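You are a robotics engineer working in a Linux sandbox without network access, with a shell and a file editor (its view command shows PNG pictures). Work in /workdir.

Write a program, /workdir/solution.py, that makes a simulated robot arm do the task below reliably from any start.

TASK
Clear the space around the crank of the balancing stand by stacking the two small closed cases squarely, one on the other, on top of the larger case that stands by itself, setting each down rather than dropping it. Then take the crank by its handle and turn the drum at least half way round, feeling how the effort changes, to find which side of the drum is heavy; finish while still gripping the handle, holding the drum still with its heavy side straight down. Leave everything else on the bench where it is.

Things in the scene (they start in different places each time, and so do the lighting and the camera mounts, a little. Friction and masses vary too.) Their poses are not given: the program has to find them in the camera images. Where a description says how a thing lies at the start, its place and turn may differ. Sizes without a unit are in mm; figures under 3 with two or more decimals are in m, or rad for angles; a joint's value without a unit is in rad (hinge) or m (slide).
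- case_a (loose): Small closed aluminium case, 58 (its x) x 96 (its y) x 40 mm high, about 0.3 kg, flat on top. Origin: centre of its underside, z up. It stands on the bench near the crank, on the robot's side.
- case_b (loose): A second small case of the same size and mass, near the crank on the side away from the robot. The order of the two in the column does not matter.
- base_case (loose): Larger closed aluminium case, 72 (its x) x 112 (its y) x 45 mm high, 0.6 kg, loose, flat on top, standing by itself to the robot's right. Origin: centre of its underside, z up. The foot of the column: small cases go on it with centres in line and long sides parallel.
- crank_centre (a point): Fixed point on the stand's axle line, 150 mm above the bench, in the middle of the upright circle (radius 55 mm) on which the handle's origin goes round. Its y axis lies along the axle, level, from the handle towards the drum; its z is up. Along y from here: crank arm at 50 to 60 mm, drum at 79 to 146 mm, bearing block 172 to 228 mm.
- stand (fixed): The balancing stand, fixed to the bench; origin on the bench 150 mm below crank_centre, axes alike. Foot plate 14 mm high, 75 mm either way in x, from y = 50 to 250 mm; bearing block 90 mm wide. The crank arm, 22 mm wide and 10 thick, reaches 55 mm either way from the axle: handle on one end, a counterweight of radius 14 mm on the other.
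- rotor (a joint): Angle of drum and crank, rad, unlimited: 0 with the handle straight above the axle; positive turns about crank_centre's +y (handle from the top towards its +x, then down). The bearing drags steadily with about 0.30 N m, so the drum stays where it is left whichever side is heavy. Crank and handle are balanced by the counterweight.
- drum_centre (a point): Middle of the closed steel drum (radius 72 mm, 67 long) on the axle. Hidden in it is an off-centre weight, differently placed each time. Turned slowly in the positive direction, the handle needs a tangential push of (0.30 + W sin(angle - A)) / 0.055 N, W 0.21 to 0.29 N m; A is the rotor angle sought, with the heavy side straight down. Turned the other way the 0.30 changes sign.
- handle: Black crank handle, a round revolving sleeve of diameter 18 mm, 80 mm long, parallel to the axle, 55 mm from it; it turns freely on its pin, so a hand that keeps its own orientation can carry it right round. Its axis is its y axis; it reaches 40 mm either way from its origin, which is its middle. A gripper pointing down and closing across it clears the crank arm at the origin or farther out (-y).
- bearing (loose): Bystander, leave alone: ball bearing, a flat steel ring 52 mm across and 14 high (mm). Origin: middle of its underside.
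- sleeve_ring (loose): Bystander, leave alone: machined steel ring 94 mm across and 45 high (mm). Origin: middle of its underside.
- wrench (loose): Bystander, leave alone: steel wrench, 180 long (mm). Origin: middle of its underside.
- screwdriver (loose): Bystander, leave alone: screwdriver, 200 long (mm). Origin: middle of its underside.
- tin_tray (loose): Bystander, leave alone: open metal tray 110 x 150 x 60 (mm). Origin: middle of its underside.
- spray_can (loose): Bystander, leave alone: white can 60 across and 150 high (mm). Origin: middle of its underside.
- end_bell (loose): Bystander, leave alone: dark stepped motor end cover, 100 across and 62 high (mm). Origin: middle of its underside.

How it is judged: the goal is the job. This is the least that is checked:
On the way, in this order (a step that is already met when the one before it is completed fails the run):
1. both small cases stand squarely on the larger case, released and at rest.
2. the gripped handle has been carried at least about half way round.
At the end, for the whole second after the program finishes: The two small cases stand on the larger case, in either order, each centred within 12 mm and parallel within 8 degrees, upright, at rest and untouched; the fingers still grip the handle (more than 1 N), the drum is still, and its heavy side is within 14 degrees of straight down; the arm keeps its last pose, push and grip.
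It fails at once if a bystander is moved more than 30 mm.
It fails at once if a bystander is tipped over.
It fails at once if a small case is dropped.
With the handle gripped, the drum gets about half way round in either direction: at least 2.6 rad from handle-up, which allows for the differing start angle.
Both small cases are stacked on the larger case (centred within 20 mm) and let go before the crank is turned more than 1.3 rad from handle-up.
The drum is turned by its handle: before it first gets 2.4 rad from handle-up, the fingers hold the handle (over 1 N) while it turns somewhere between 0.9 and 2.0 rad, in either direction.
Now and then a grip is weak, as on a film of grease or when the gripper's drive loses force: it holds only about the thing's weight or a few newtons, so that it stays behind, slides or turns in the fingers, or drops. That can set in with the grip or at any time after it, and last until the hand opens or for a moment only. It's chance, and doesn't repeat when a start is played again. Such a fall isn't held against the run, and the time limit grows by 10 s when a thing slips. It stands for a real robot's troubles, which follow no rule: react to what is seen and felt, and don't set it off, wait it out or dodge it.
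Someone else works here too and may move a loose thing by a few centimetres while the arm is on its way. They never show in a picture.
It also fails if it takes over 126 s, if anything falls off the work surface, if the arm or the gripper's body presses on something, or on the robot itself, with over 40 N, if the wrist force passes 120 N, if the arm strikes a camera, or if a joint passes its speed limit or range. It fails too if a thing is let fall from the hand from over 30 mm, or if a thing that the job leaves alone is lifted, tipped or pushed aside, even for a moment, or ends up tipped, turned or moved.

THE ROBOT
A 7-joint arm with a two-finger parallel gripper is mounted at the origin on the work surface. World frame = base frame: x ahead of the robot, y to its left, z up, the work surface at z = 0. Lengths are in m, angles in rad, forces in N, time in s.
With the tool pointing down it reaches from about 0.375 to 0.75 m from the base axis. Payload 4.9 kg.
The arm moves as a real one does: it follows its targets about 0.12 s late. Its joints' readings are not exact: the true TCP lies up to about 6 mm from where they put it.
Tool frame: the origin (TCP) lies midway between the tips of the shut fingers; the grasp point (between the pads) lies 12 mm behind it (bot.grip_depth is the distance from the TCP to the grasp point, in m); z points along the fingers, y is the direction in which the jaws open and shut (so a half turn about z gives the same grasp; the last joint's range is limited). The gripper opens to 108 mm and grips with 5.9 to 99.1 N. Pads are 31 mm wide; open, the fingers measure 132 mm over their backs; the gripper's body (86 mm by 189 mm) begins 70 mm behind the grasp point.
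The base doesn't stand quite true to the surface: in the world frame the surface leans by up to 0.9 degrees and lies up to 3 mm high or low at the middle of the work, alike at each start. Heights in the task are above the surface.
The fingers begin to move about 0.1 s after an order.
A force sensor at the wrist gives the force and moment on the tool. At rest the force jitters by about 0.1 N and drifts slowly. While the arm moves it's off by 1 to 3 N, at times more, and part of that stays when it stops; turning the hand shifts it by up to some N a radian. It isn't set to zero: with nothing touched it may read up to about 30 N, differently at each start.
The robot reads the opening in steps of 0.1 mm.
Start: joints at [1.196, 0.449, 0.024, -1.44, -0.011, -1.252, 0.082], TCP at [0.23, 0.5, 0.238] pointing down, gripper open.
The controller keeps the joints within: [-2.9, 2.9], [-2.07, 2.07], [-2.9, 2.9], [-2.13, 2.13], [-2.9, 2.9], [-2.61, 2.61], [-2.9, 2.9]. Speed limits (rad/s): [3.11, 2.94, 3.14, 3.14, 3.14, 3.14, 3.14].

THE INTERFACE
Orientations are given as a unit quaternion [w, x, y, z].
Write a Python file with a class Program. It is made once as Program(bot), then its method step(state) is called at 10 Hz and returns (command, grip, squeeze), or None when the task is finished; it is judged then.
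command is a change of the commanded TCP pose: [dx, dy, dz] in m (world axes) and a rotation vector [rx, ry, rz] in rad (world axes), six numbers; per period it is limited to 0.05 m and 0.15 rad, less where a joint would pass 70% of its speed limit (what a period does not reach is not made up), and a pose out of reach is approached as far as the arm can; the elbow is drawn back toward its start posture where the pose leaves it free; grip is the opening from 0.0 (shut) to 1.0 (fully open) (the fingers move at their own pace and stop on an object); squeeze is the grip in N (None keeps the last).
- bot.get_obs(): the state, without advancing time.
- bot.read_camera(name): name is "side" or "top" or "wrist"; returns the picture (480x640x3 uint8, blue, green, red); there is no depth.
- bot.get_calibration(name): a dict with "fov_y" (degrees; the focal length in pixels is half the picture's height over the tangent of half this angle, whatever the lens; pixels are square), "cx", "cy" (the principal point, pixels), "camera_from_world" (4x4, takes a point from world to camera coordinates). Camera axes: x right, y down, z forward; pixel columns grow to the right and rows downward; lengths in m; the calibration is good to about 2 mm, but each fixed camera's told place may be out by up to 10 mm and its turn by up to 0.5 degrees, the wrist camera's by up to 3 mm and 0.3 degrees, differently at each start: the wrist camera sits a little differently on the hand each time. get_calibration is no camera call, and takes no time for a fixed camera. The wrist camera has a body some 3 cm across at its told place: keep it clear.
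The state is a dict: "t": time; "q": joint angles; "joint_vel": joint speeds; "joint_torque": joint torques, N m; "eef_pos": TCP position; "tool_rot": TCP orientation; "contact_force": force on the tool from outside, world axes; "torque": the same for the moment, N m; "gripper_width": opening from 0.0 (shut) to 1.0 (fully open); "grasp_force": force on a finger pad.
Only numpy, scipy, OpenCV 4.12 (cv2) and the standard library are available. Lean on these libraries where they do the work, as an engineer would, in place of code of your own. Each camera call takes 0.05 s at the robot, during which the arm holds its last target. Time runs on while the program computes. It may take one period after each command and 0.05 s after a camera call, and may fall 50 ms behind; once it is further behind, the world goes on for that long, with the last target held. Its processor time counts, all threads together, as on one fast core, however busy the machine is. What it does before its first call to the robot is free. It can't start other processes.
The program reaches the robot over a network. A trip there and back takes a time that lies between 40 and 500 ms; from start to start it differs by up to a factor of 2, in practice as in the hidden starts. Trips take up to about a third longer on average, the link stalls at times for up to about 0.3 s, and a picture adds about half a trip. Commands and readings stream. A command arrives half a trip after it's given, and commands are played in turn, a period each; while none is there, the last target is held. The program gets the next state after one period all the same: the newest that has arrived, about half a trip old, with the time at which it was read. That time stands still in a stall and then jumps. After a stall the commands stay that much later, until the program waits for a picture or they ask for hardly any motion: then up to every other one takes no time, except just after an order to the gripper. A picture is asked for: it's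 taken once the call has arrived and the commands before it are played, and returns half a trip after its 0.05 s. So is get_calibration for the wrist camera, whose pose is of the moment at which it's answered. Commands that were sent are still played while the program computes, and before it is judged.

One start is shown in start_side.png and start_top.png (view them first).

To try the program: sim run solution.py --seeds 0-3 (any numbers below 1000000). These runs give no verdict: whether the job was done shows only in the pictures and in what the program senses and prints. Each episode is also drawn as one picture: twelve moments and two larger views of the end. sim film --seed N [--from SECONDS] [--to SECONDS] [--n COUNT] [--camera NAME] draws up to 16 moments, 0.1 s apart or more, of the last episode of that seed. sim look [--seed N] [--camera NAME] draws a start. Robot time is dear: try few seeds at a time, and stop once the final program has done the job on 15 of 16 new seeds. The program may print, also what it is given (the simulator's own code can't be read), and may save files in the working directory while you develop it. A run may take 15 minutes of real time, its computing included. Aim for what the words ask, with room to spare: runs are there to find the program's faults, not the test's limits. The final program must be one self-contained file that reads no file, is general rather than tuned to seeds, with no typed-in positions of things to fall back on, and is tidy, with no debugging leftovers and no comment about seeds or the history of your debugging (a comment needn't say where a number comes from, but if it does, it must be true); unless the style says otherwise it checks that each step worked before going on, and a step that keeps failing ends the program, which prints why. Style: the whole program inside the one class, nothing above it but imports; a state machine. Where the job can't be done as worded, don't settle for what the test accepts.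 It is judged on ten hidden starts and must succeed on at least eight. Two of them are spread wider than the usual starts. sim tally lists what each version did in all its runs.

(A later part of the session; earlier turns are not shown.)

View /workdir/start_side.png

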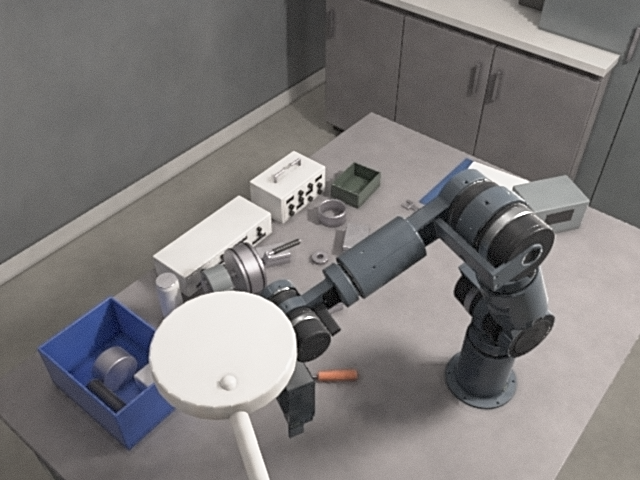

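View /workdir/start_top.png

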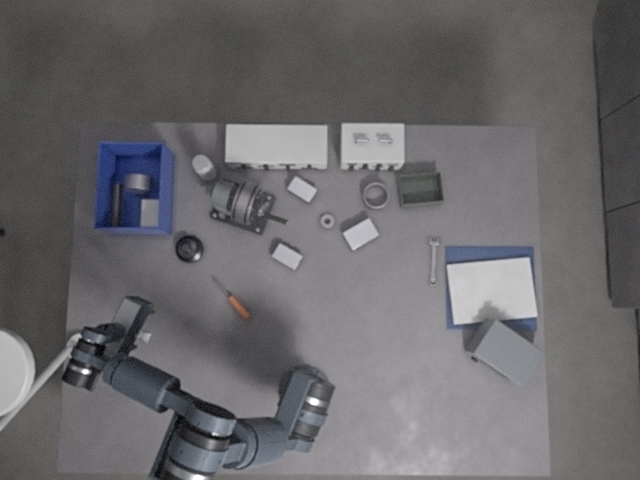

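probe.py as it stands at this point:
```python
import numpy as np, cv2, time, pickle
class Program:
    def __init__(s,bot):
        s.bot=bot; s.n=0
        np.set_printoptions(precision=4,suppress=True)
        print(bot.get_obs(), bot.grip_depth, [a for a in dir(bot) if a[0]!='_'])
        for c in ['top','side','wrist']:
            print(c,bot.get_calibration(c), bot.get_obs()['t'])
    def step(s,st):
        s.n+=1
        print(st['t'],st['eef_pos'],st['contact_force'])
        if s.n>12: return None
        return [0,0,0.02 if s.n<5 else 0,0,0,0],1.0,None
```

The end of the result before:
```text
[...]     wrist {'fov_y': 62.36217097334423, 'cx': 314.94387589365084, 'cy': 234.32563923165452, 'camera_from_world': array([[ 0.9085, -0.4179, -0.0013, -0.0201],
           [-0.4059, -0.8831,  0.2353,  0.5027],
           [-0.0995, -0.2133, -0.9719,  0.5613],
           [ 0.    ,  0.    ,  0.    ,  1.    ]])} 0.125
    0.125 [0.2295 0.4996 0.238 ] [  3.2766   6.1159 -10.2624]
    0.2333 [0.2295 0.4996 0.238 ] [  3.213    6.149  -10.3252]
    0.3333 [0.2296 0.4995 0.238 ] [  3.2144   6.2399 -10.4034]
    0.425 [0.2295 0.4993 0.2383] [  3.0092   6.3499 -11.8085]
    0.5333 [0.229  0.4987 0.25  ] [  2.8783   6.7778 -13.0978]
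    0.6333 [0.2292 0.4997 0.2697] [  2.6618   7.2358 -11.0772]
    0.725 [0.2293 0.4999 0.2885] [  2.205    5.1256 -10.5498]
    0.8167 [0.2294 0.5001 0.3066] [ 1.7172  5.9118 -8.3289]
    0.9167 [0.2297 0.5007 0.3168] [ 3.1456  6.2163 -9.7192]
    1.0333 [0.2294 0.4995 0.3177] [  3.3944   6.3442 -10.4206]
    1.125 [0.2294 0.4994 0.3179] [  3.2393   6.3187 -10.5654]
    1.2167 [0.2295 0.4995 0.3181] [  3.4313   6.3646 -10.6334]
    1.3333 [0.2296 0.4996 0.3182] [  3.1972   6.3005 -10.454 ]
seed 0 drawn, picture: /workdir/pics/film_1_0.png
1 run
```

```bash
cd /workdir; cat > probe.py <<'E'
import numpy as np, cv2, time, pickle, os
from scipy.spatial.transform import Rotation as Ro
class Program:
    def __init__(s,bot):
        s.bot=bot; s.g=None; s.log=[]; s.pics=[]; s.tag=''
    def step(s,st):
        s.st=st
        if s.g is None:
            s.p=st['eef_pos'].copy(); q=st['tool_rot']; s.yaw=2*np.arctan2(q[2],q[1]); s.g=s.main()
        c=next(s.g,None)
        s.log.append(dict(st,cmd=s.p.copy(),tag=s.tag))
        if c is None:
            pickle.dump((s.log,s.pics),open('data/p_%d.pkl'%len(os.listdir('data')),'wb')); return None
        return c,1.0,None
    def to(s,p,yaw):
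        c=np.r_[np.array(p)-s.p,0,0,yaw-s.yaw]; s.p=np.array(p,float); s.yaw=yaw; return c
    def move(s,p,yaw,v=0.25):
        p0,y0=s.p.copy(),s.yaw
        n=int(max(np.linalg.norm(p-p0)/v,abs(yaw-y0)/0.8,0.4)*15)
        for i in range(1,n+1):
            u=(1-np.cos(np.pi*i/n))/2
            yield s.to(p0+u*(p-p0),y0+u*(yaw-y0))
    def wait(s,n):
        for i in range(n): yield np.zeros(6)
    def pic(s,c):
        im=s.bot.read_camera(c); s.pics.append((c,im,s.bot.get_calibration(c),s.bot.get_obs()))
    def main(s):
        s.pic('top')
        for p,y in [((0.5,0.15,0.40),0),((0.52,-0.25,0.40),0),((0.55,0.05,0.29),-1.57),((0.55,0.05,0.29),0)]:
            yield from s.move(np.array(p),y); yield from s.wait(5); s.pic('wrist')
        if len(os.listdir('data'))==0:
            c=np.array([0.55,0.05,0.29]); 
            yield from s.move(c+[0,0,0.11],-1.57); yield from s.wait(15)
            c=c+[0,0,0.055]; a=0
            for w,T in [(0.6,2),(-0.6,2),(1.2,2),(-0.3,1)]:
                s.tag=str(w)
                n=int(T*2*np.pi/abs(w)*10)
                for i in range(n):
                    a+=np.sign(w)*T*2*np.pi/n
                    yield s.to(c+0.055*np.array([np.sin(a),0,np.cos(a)]),s.yaw)
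                s.tag='rest'
                yield from s.wait(20)
E
sim run probe.py --seeds 0; sim run probe.py --seeds 1-3; ls data
```

```text
seed 0: ran (102.87 s)
  peaks (forces smoothed over 0.04 s; joint_speed as a share of its limit): {'wrist_N': 0.69, 'joint_speed': 0.35}
seed 0 drawn, picture: /workdir/pics/film_2_0.png
1 run
seed 1: ran (16.92 s)
  peaks (forces smoothed over 0.04 s; joint_speed as a share of its limit): {'wrist_N': 0.53, 'joint_speed': 0.35}
seed 2: ran (16.89 s)
  peaks (forces smoothed over 0.04 s; joint_speed as a share of its limit): {'wrist_N': 0.49, 'joint_speed': 0.35}
seed 3: ran (16.76 s)
  peaks (forces smoothed over 0.04 s; joint_speed as a share of its limit): {'wrist_N': 0.53, 'joint_speed': 0.35}
seed 1 drawn, picture: /workdir/pics/film_5_1.png
seed 2 drawn, picture: /workdir/pics/film_5_2.png
seed 3 drawn, picture: /workdir/pics/film_5_3.png
3 run
p_0.pkl
p_1.pkl
p_2.pkl
p_3.pkl
```

```bash
cd /workdir; cat > plot.py <<'E'
import numpy as np,cv2
def plot(series,fn,W=1500,H=220):
    out=[]
    cols=[(0,0,220),(0,150,0),(220,0,0),(0,0,0),(200,0,200),(0,160,200),(120,120,120)]
    for name,x,Y in series:
        Y=np.array(Y,float).reshape(len(x),-1); x=np.array(x,float)
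        im=np.full((H,W,3),255,np.uint8); lo,hi=np.nanmin(Y),np.nanmax(Y)+1e-9
        for v in np.linspace(lo,hi,5):
            y=int(H-10-(v-lo)/(hi-lo)*(H-30)); cv2.line(im,(0,y),(W,y),(220,220,220)); cv2.putText(im,'%.3g'%v,(0,y),0,0.4,(0,0,0))
        for v in np.linspace(x.min(),x.max(),11): cv2.putText(im,'%.3g'%v,(int(40+(v-x.min())/np.ptp(x)*(W-70)),H-1),0,0.35,(0,0,0))
        for k in range(Y.shape[1]):
            P=np.c_[40+(x-x.min())/np.ptp(x)*(W-70),H-10-(Y[:,k]-lo)/(hi-lo)*(H-30)].astype(np.int32)
            cv2.polylines(im,[P],False,cols[k%7],1,cv2.LINE_AA)
        cv2.putText(im,name,(60,14),0,0.5,(0,0,0)); out.append(im)
    cv2.imwrite(fn,np.vstack(out))
E
python3 -c "
import pickle,numpy as np,cv2
from plot import plot
rows=[]
for i in range(4):
    L,P=pickle.load(open(f'data/p_{i}.pkl','rb'))
    rows.append(np.hstack([p[1][:380] for p in P[1:4]]))
    if len(L)>500:
        g=lambda k:np.array([l[k] for l in L]); t=g('t'); i0=150
        F=g('contact_force');T=g('torque');J=g('joint_torque')
        plot([('F',t,F-F[i0]),('T',t,T-T[i0]),('p',t,g('eef_pos')),('err',t[i0:],(g('eef_pos')-g('cmd'))[i0:]),('J',t[i0:],(J-J[i0])[i0:]),('qd',t,g('joint_vel'))],'f.png')
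cv2.imwrite('m.png',np.vstack(rows))
"
```

View /workdir/m.png

View /workdir/f.png

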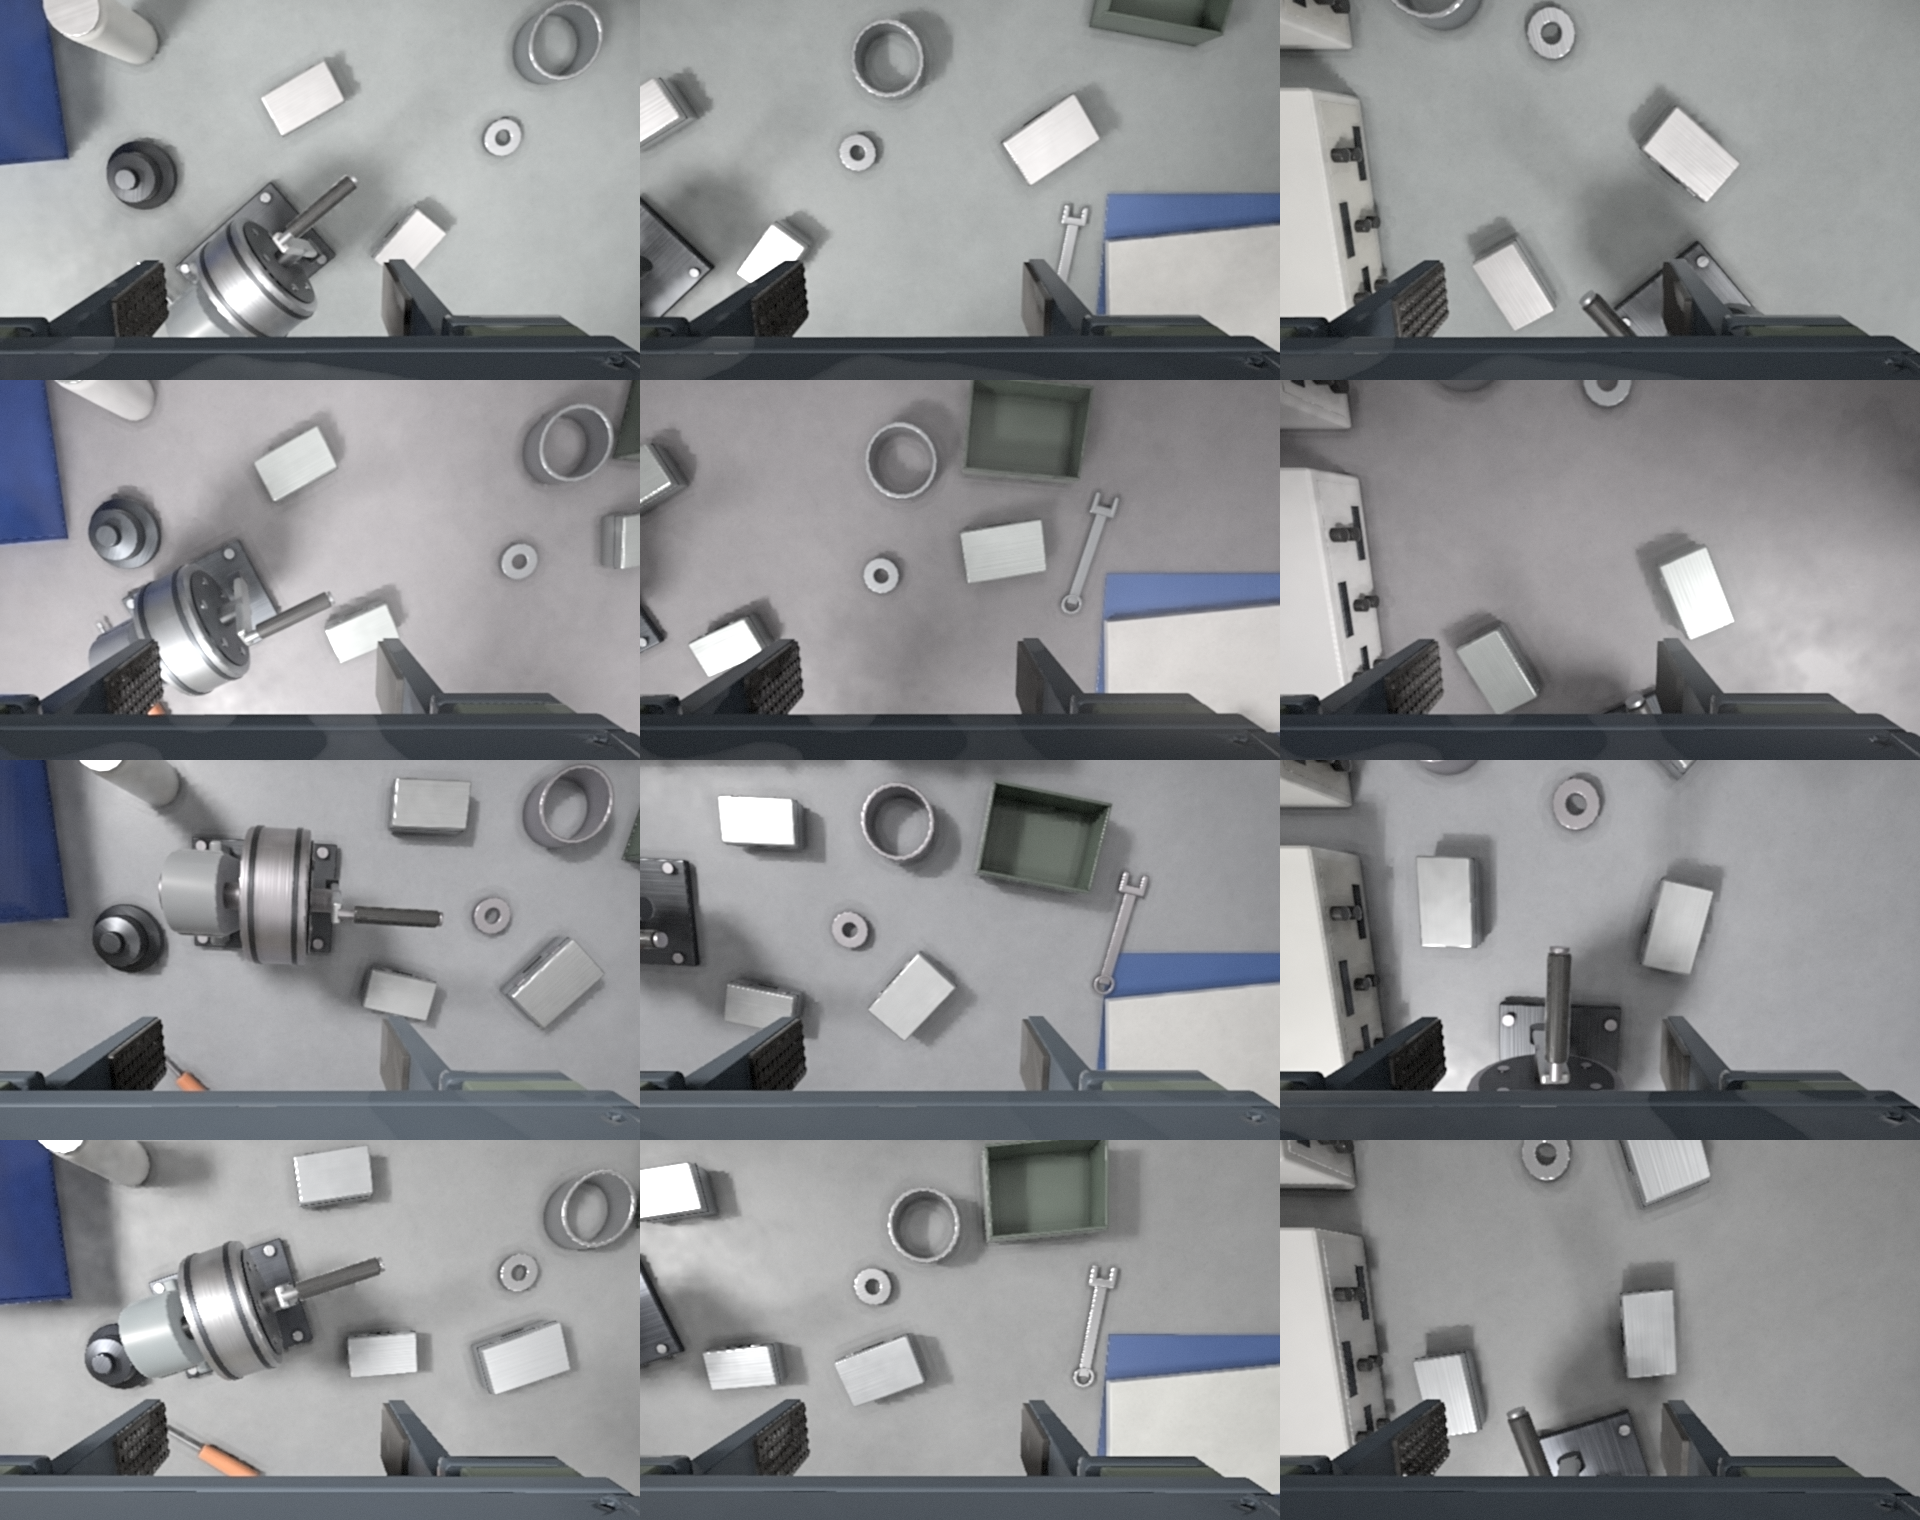

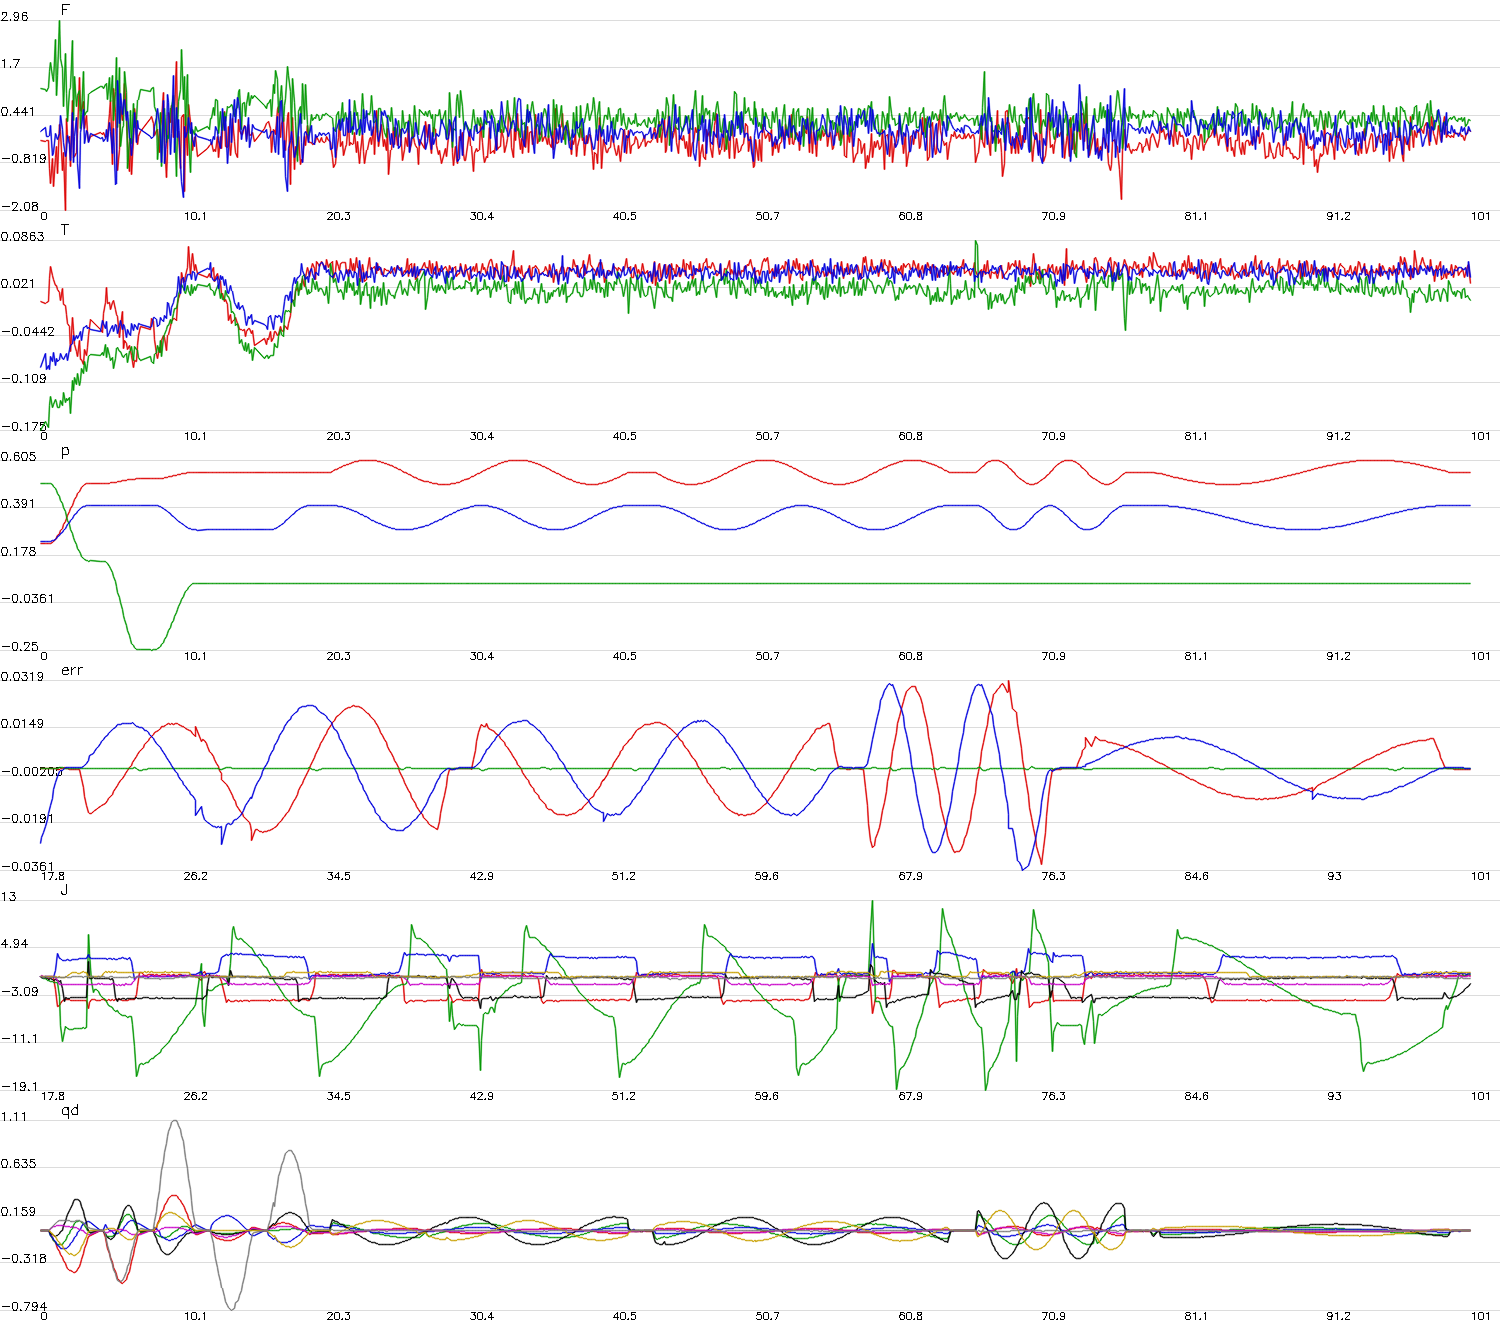

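```bash
cd /workdir; python3 -c "
import pickle,numpy as np,cv2,itertools
np.set_printoptions(precision=3,suppress=True)
D=[pickle.load(open(f'data/p_{i}.pkl','rb')) for i in range(4)]
L=D[0][0]
for k,g in itertools.groupby(L,lambda l:l['tag']):
    g=list(g)
    if k in('rest',''): g=g[-8:]
    F=np.array([np.r_[l['contact_force'],l['torque']] for l in g]); print(k,len(g),F.mean(0),F.std(0))
z=lambda im,x,y,w,h,f:cv2.resize(im[y:y+h,x:x+w],None,fx=f,fy=f,interpolation=cv2.INTER_CUBIC)
a=np.hstack([z(D[2][1][1][1],140,50,320,180,3),z(D[2][1][3][1],120,70,320,180,3)])
b=np.hstack([z(D[2][1][3][1],120,170,320,180,3),z(D[3][1][1][1],100,80,320,180,3)])
c=np.hstack([z(D[2][1][1][1],320,130,320,180,3),z(D[1][1][1][1],70,150,320,180,3)])
cv2.imwrite('m.png',np.vstack([a,b,c]))
cv2.imwrite('m2.png',np.vstack([np.hstack([D[i][1][4][1] for i in (0,1)]),np.hstack([D[i][1][4][1] for i in (2,3)])]))
from scipy.spatial.transform import Rotation as Ro
for L,P in D:
  for c,im,cal,st in P[1:3]:
    T=np.linalg.inv(cal['camera_from_world']);R=Ro.from_quat(st['tool_rot'],scalar_first=True).as_matrix()
    print(R.T@(T[:3,3]-st['eef_pos'])*1000,Ro.from_matrix(R.T@T[:3,:3]).as_euler('xyz',degrees=True),cal['fov_y'],cal['cx'],cal['cy'],st['q'])
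  print(P[0][2])
"
```

View /workdir/m.png

View /workdir/m2.png

```text
 8 [  3.234   5.391 -10.424   0.187   0.005   0.062] [0.058 0.051 0.095 0.007 0.005 0.008]
0.6 209 [  3.177   5.311 -10.28    0.183   0.005   0.058] [0.333 0.294 0.311 0.008 0.01  0.007]
rest 8 [  3.188   5.202 -10.362   0.181   0.005   0.052] [0.1   0.063 0.059 0.005 0.011 0.004]
-0.6 209 [  3.238   5.308 -10.296   0.184   0.005   0.058] [0.312 0.288 0.296 0.008 0.009 0.007]
rest 8 [  3.33    5.38  -10.217   0.183   0.003   0.064] [0.055 0.043 0.078 0.007 0.009 0.005]
1.2 104 [  3.251   5.299 -10.308   0.183   0.005   0.059] [0.383 0.376 0.443 0.009 0.016 0.007]
rest 8 [  3.061   5.375 -10.275   0.184   0.012   0.06 ] [0.084 0.118 0.062 0.007 0.007 0.003]
-0.3 209 [  3.19    5.334 -10.26    0.184   0.004   0.058] [0.264 0.215 0.261 0.008 0.009 0.007]
rest 8 [  3.397   5.297 -10.275   0.18   -0.003   0.063] [0.087 0.073 0.075 0.008 0.006 0.007]
[  70.646   20.805 -189.297] [-13.548  -0.074  90.016] 62.36217097334423 314.94387589365084 234.32563923165452 [ 0.452  0.378 -0.137 -1.112  0.051 -1.654  0.329]
[  70.65    20.812 -189.298] [-13.549  -0.073  90.017] 62.36217097334423 314.94387589365084 234.32563923165452 [-0.37   0.49  -0.018 -0.931  0.008 -1.722 -0.384]
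{'fov_y': 48.340478792522, 'cx': 319.48796763076865, 'cy': 235.45086722297563, 'camera_from_world': array([[-0.01 , -1.   , -0.002, -0.035],
       [-0.988,  0.01 , -0.152,  0.545],
       [ 0.152,  0.   , -0.988,  1.831],
       [ 0.   ,  0.   ,  0.   ,  1.   ]])}
[  70.651   20.79  -189.28 ] [-13.549  -0.072  90.014] 62.36217097334423 314.94387589365084 234.32563923165452 [ 0.452  0.378 -0.137 -1.112  0.051 -1.654  0.329]
[  70.636   20.827 -189.302] [-13.549  -0.072  90.019] 62.36217097334423 314.94387589365084 234.32563923165452 [-0.37   0.49  -0.018 -0.931  0.008 -1.722 -0.384]
{'fov_y': 48.340478792522, 'cx': 319.48796763076865, 'cy': 235.45086722297563, 'camera_from_world': array([[-0.02 , -1.   , -0.01 , -0.006],
       [-0.987,  0.021, -0.158,  0.536],
       [ 0.158,  0.007, -0.987,  1.849],
       [ 0.   ,  0.   ,  0.   ,  1.   ]])}
[  70.648   20.798 -189.312] [-13.545  -0.073  90.013] 62.36217097334423 314.94387589365084 234.32563923165452 [ 0.452  0.378 -0.137 -1.112  0.051 -1.654  0.329]
[  70.647   20.812 -189.315] [-13.546  -0.074  90.015] 62.36217097334423 314.94387589365084 234.32563923165452 [-0.37   0.49  -0.018 -0.931  0.008 -1.722 -0.384]
{'fov_y': 48.340478792522, 'cx': 319.48796763076865, 'cy': 235.45086722297563, 'camera_from_world': array([[ 0.023, -1.   , -0.002, -0.034],
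       [-0.99 , -0.023, -0.136,  0.522],
       [ 0.136,  0.005, -0.991,  1.867],
       [ 0.   ,  0.   ,  0.   ,  1.   ]])}
[  70.653   20.828 -189.308] [-13.546  -0.072  90.017] 62.36217097334423 314.94387589365084 234.32563923165452 [ 0.452  0.378 -0.137 -1.112  0.051 -1.654  0.329]
[  70.641   20.838 -189.306] [-13.548  -0.072  90.018] 62.36217097334423 314.94387589365084 234.32563923165452 [-0.37   0.49  -0.018 -0.93   0.008 -1.722 -0.384]
{'fov_y': 48.340478792522, 'cx': 319.48796763076865, 'cy': 235.45086722297563, 'camera_from_world': array([[ 0.014, -1.   ,  0.015, -0.047],
       [-0.987, -0.016, -0.158,  0.552],
       [ 0.158, -0.013, -0.987,  1.856],
       [ 0.   ,  0.   ,  0.   ,  1.   ]])}
```

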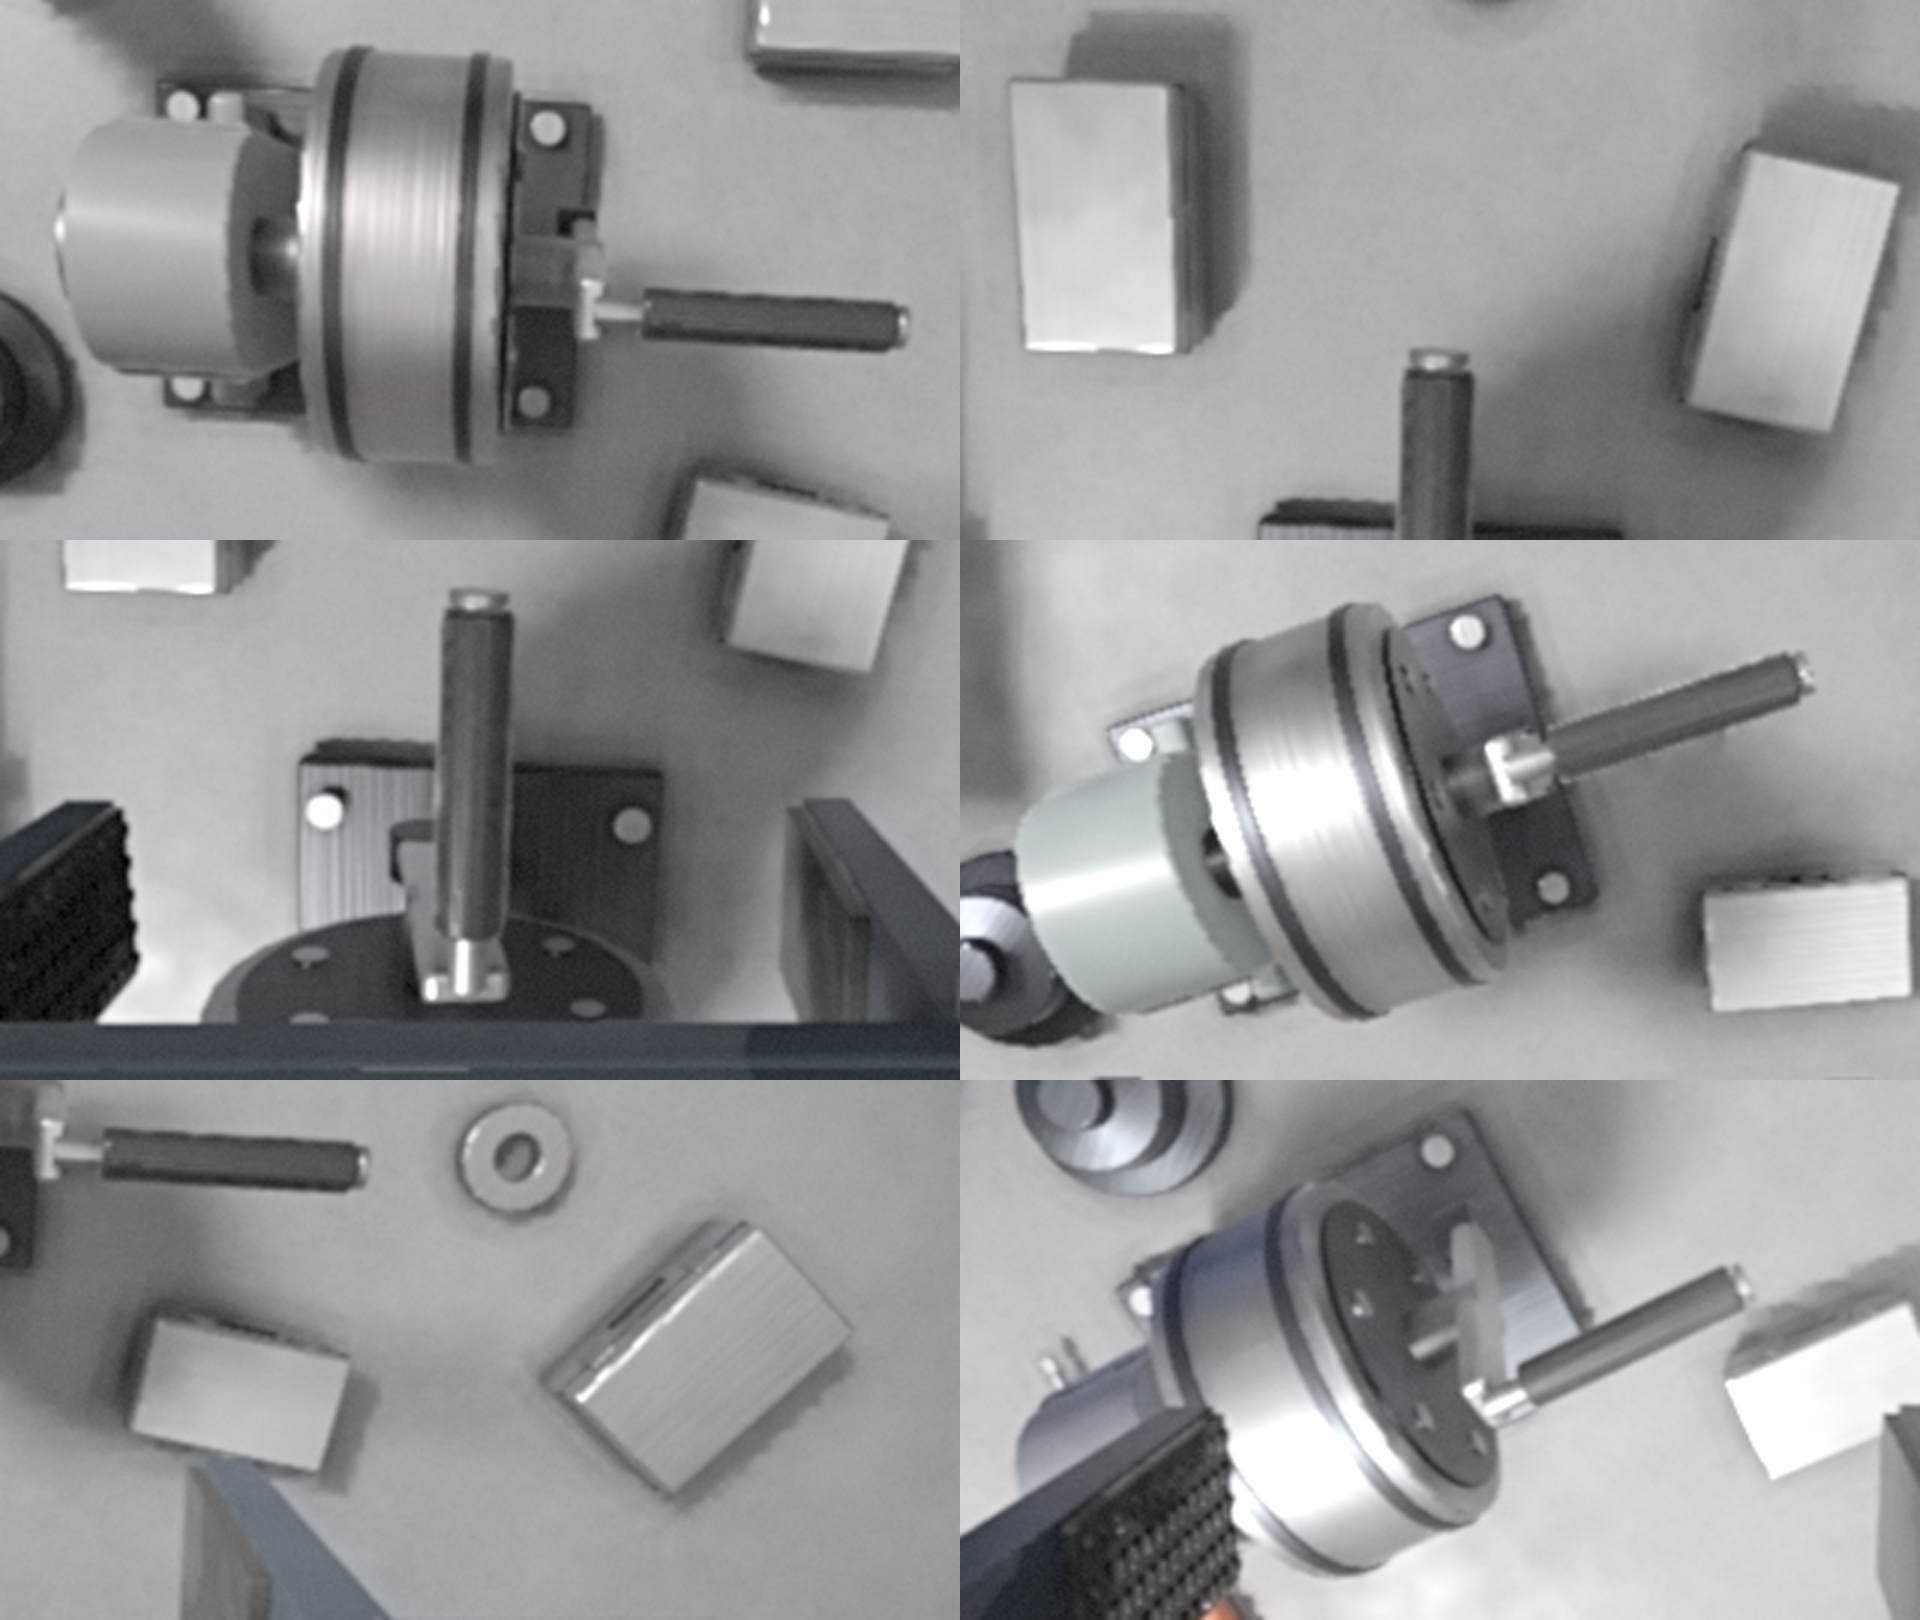

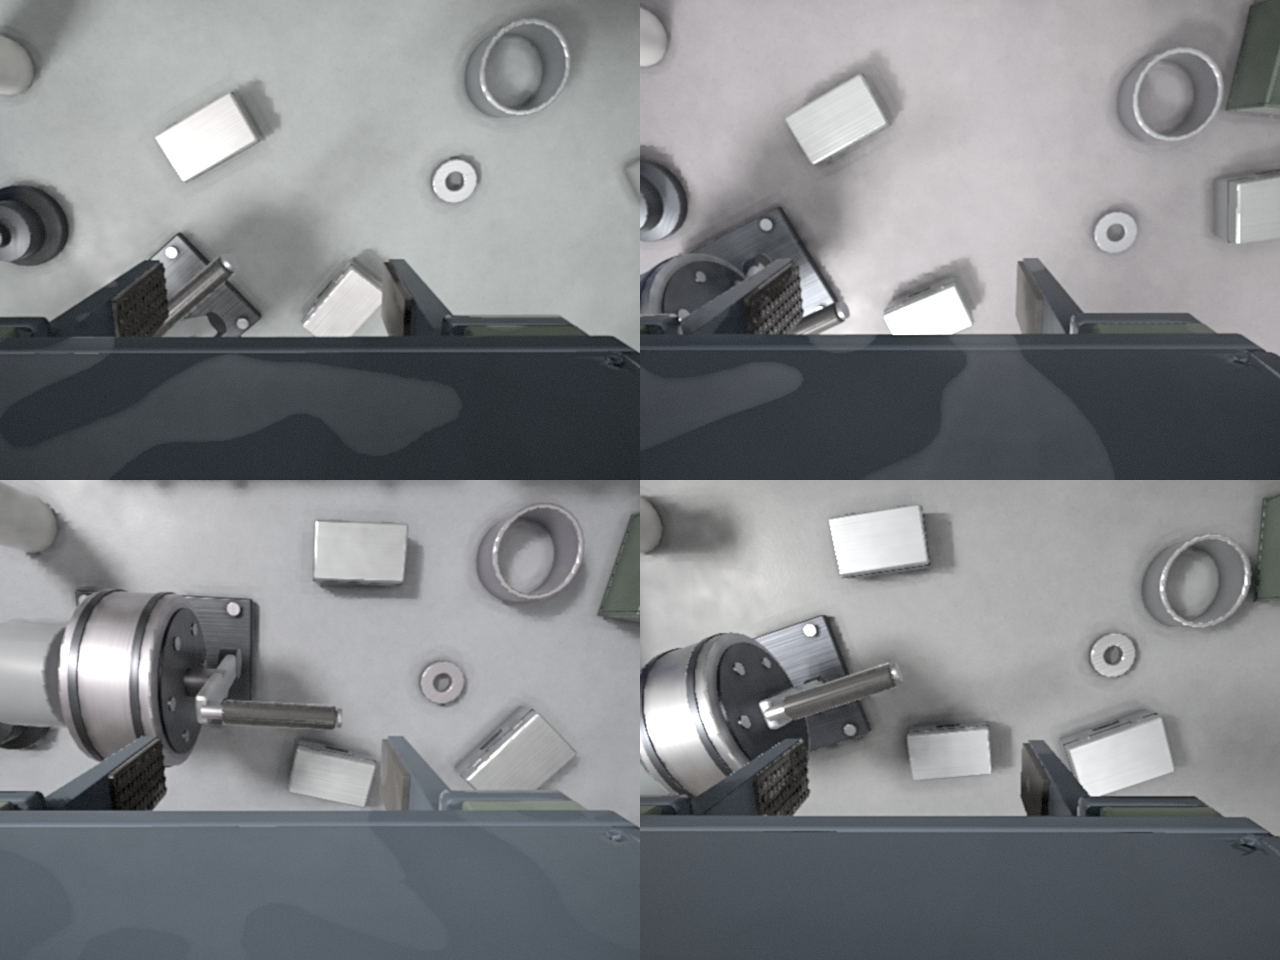

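```bash
cd /workdir; cat > vis.py <<'E'
import numpy as np, cv2
from scipy.optimize import least_squares
from scipy.spatial.transform import Rotation
class V:
    SMALL=np.array([0.096,0.058,0.040]); LARGE=np.array([0.112,0.072,0.045])
    def make_view(self, image, cal, state, held=False):
        focal = image.shape[0] / 2 / np.tan(np.radians(cal["fov_y"]) / 2)
        K = np.array([[focal, 0, cal["cx"]], [0, focal, cal["cy"]], [0, 0, 1]])
        T = cal["camera_from_world"]
        view = {"P": K @ T[:3], "eye": -T[:3, :3].T @ T[:3, 3], "im":image,
                "grey": cv2.GaussianBlur(cv2.cvtColor(image, cv2.COLOR_BGR2GRAY).astype(np.float32), (0, 0), 0.7)}
        clear = np.ones(image.shape[:2], np.float32)
        clear[328:] = 0
        rot = Rotation.from_quat(state["tool_rot"], scalar_first=True)
        half = state["gripper_width"] * 0.054
        boxes = [((-0.019, 0.019), (s * (half - 0.004), s * (half + 0.016)), (0.003, -0.08)) for s in (-1, 1)]
        if held: boxes.append(((-0.054, 0.054), (-0.033, 0.033), (0.016, -0.032)))
        for box in boxes:
            corners = np.stack(np.meshgrid(*box), -1).reshape(-1, 3)
            px = self.project(view, rot.apply(corners) + state["eef_pos"])
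            cv2.fillConvexPoly(clear, cv2.convexHull(px.astype(np.int32)), 0)
        view["clear"] = clear
        return view
    @staticmethod
    def project(view, points):
        h = points @ view["P"][:, :3].T + view["P"][:, 3]
        return h[..., :2] / h[..., 2:]
    @staticmethod
    def axes(yaw):
        c, s = np.cos(yaw), np.sin(yaw)
        return np.array([[c, s, 0], [-s, c, 0], [0, 0, 1]])
    def rectify(self, view, centre, yaw, n, cell):
        u, v, _ = self.axes(yaw) * cell
        H = view["P"] @ np.vstack([np.column_stack([u, v, centre - n * (u + v)]), [0, 0, 1]])
        return [cv2.warpPerspective(view[k], H, (2 * n + 1,) * 2, flags=cv2.INTER_LINEAR | cv2.WARP_INVERSE_MAP) for k in ("grey", "clear")]
E
python3 -c "
import pickle,numpy as np,cv2
from vis import V
v=V()
D=[pickle.load(open(f'data/p_{i}.pkl','rb')) for i in range(4)]
out=[]
for i in range(4):
    w=v.make_view(*D[i][1][1][1:]); r=[]
    for z in (0.04,0.205):
        g,m=v.rectify(w,np.array([0.55,0.1,z]),0,240,0.001); r.append(g*(0.5+0.5*m))
    out.append(np.hstack(r))
cv2.imwrite('m.png',np.vstack([np.hstack(out[:2]),np.hstack(out[2:])]))
"
```

View /workdir/m.png

```text
[ WARN:0@0.312] global loadsave.cpp:1063 imwrite_ Unsupported depth image for selected encoder is fallbacked to CV_8U.
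```

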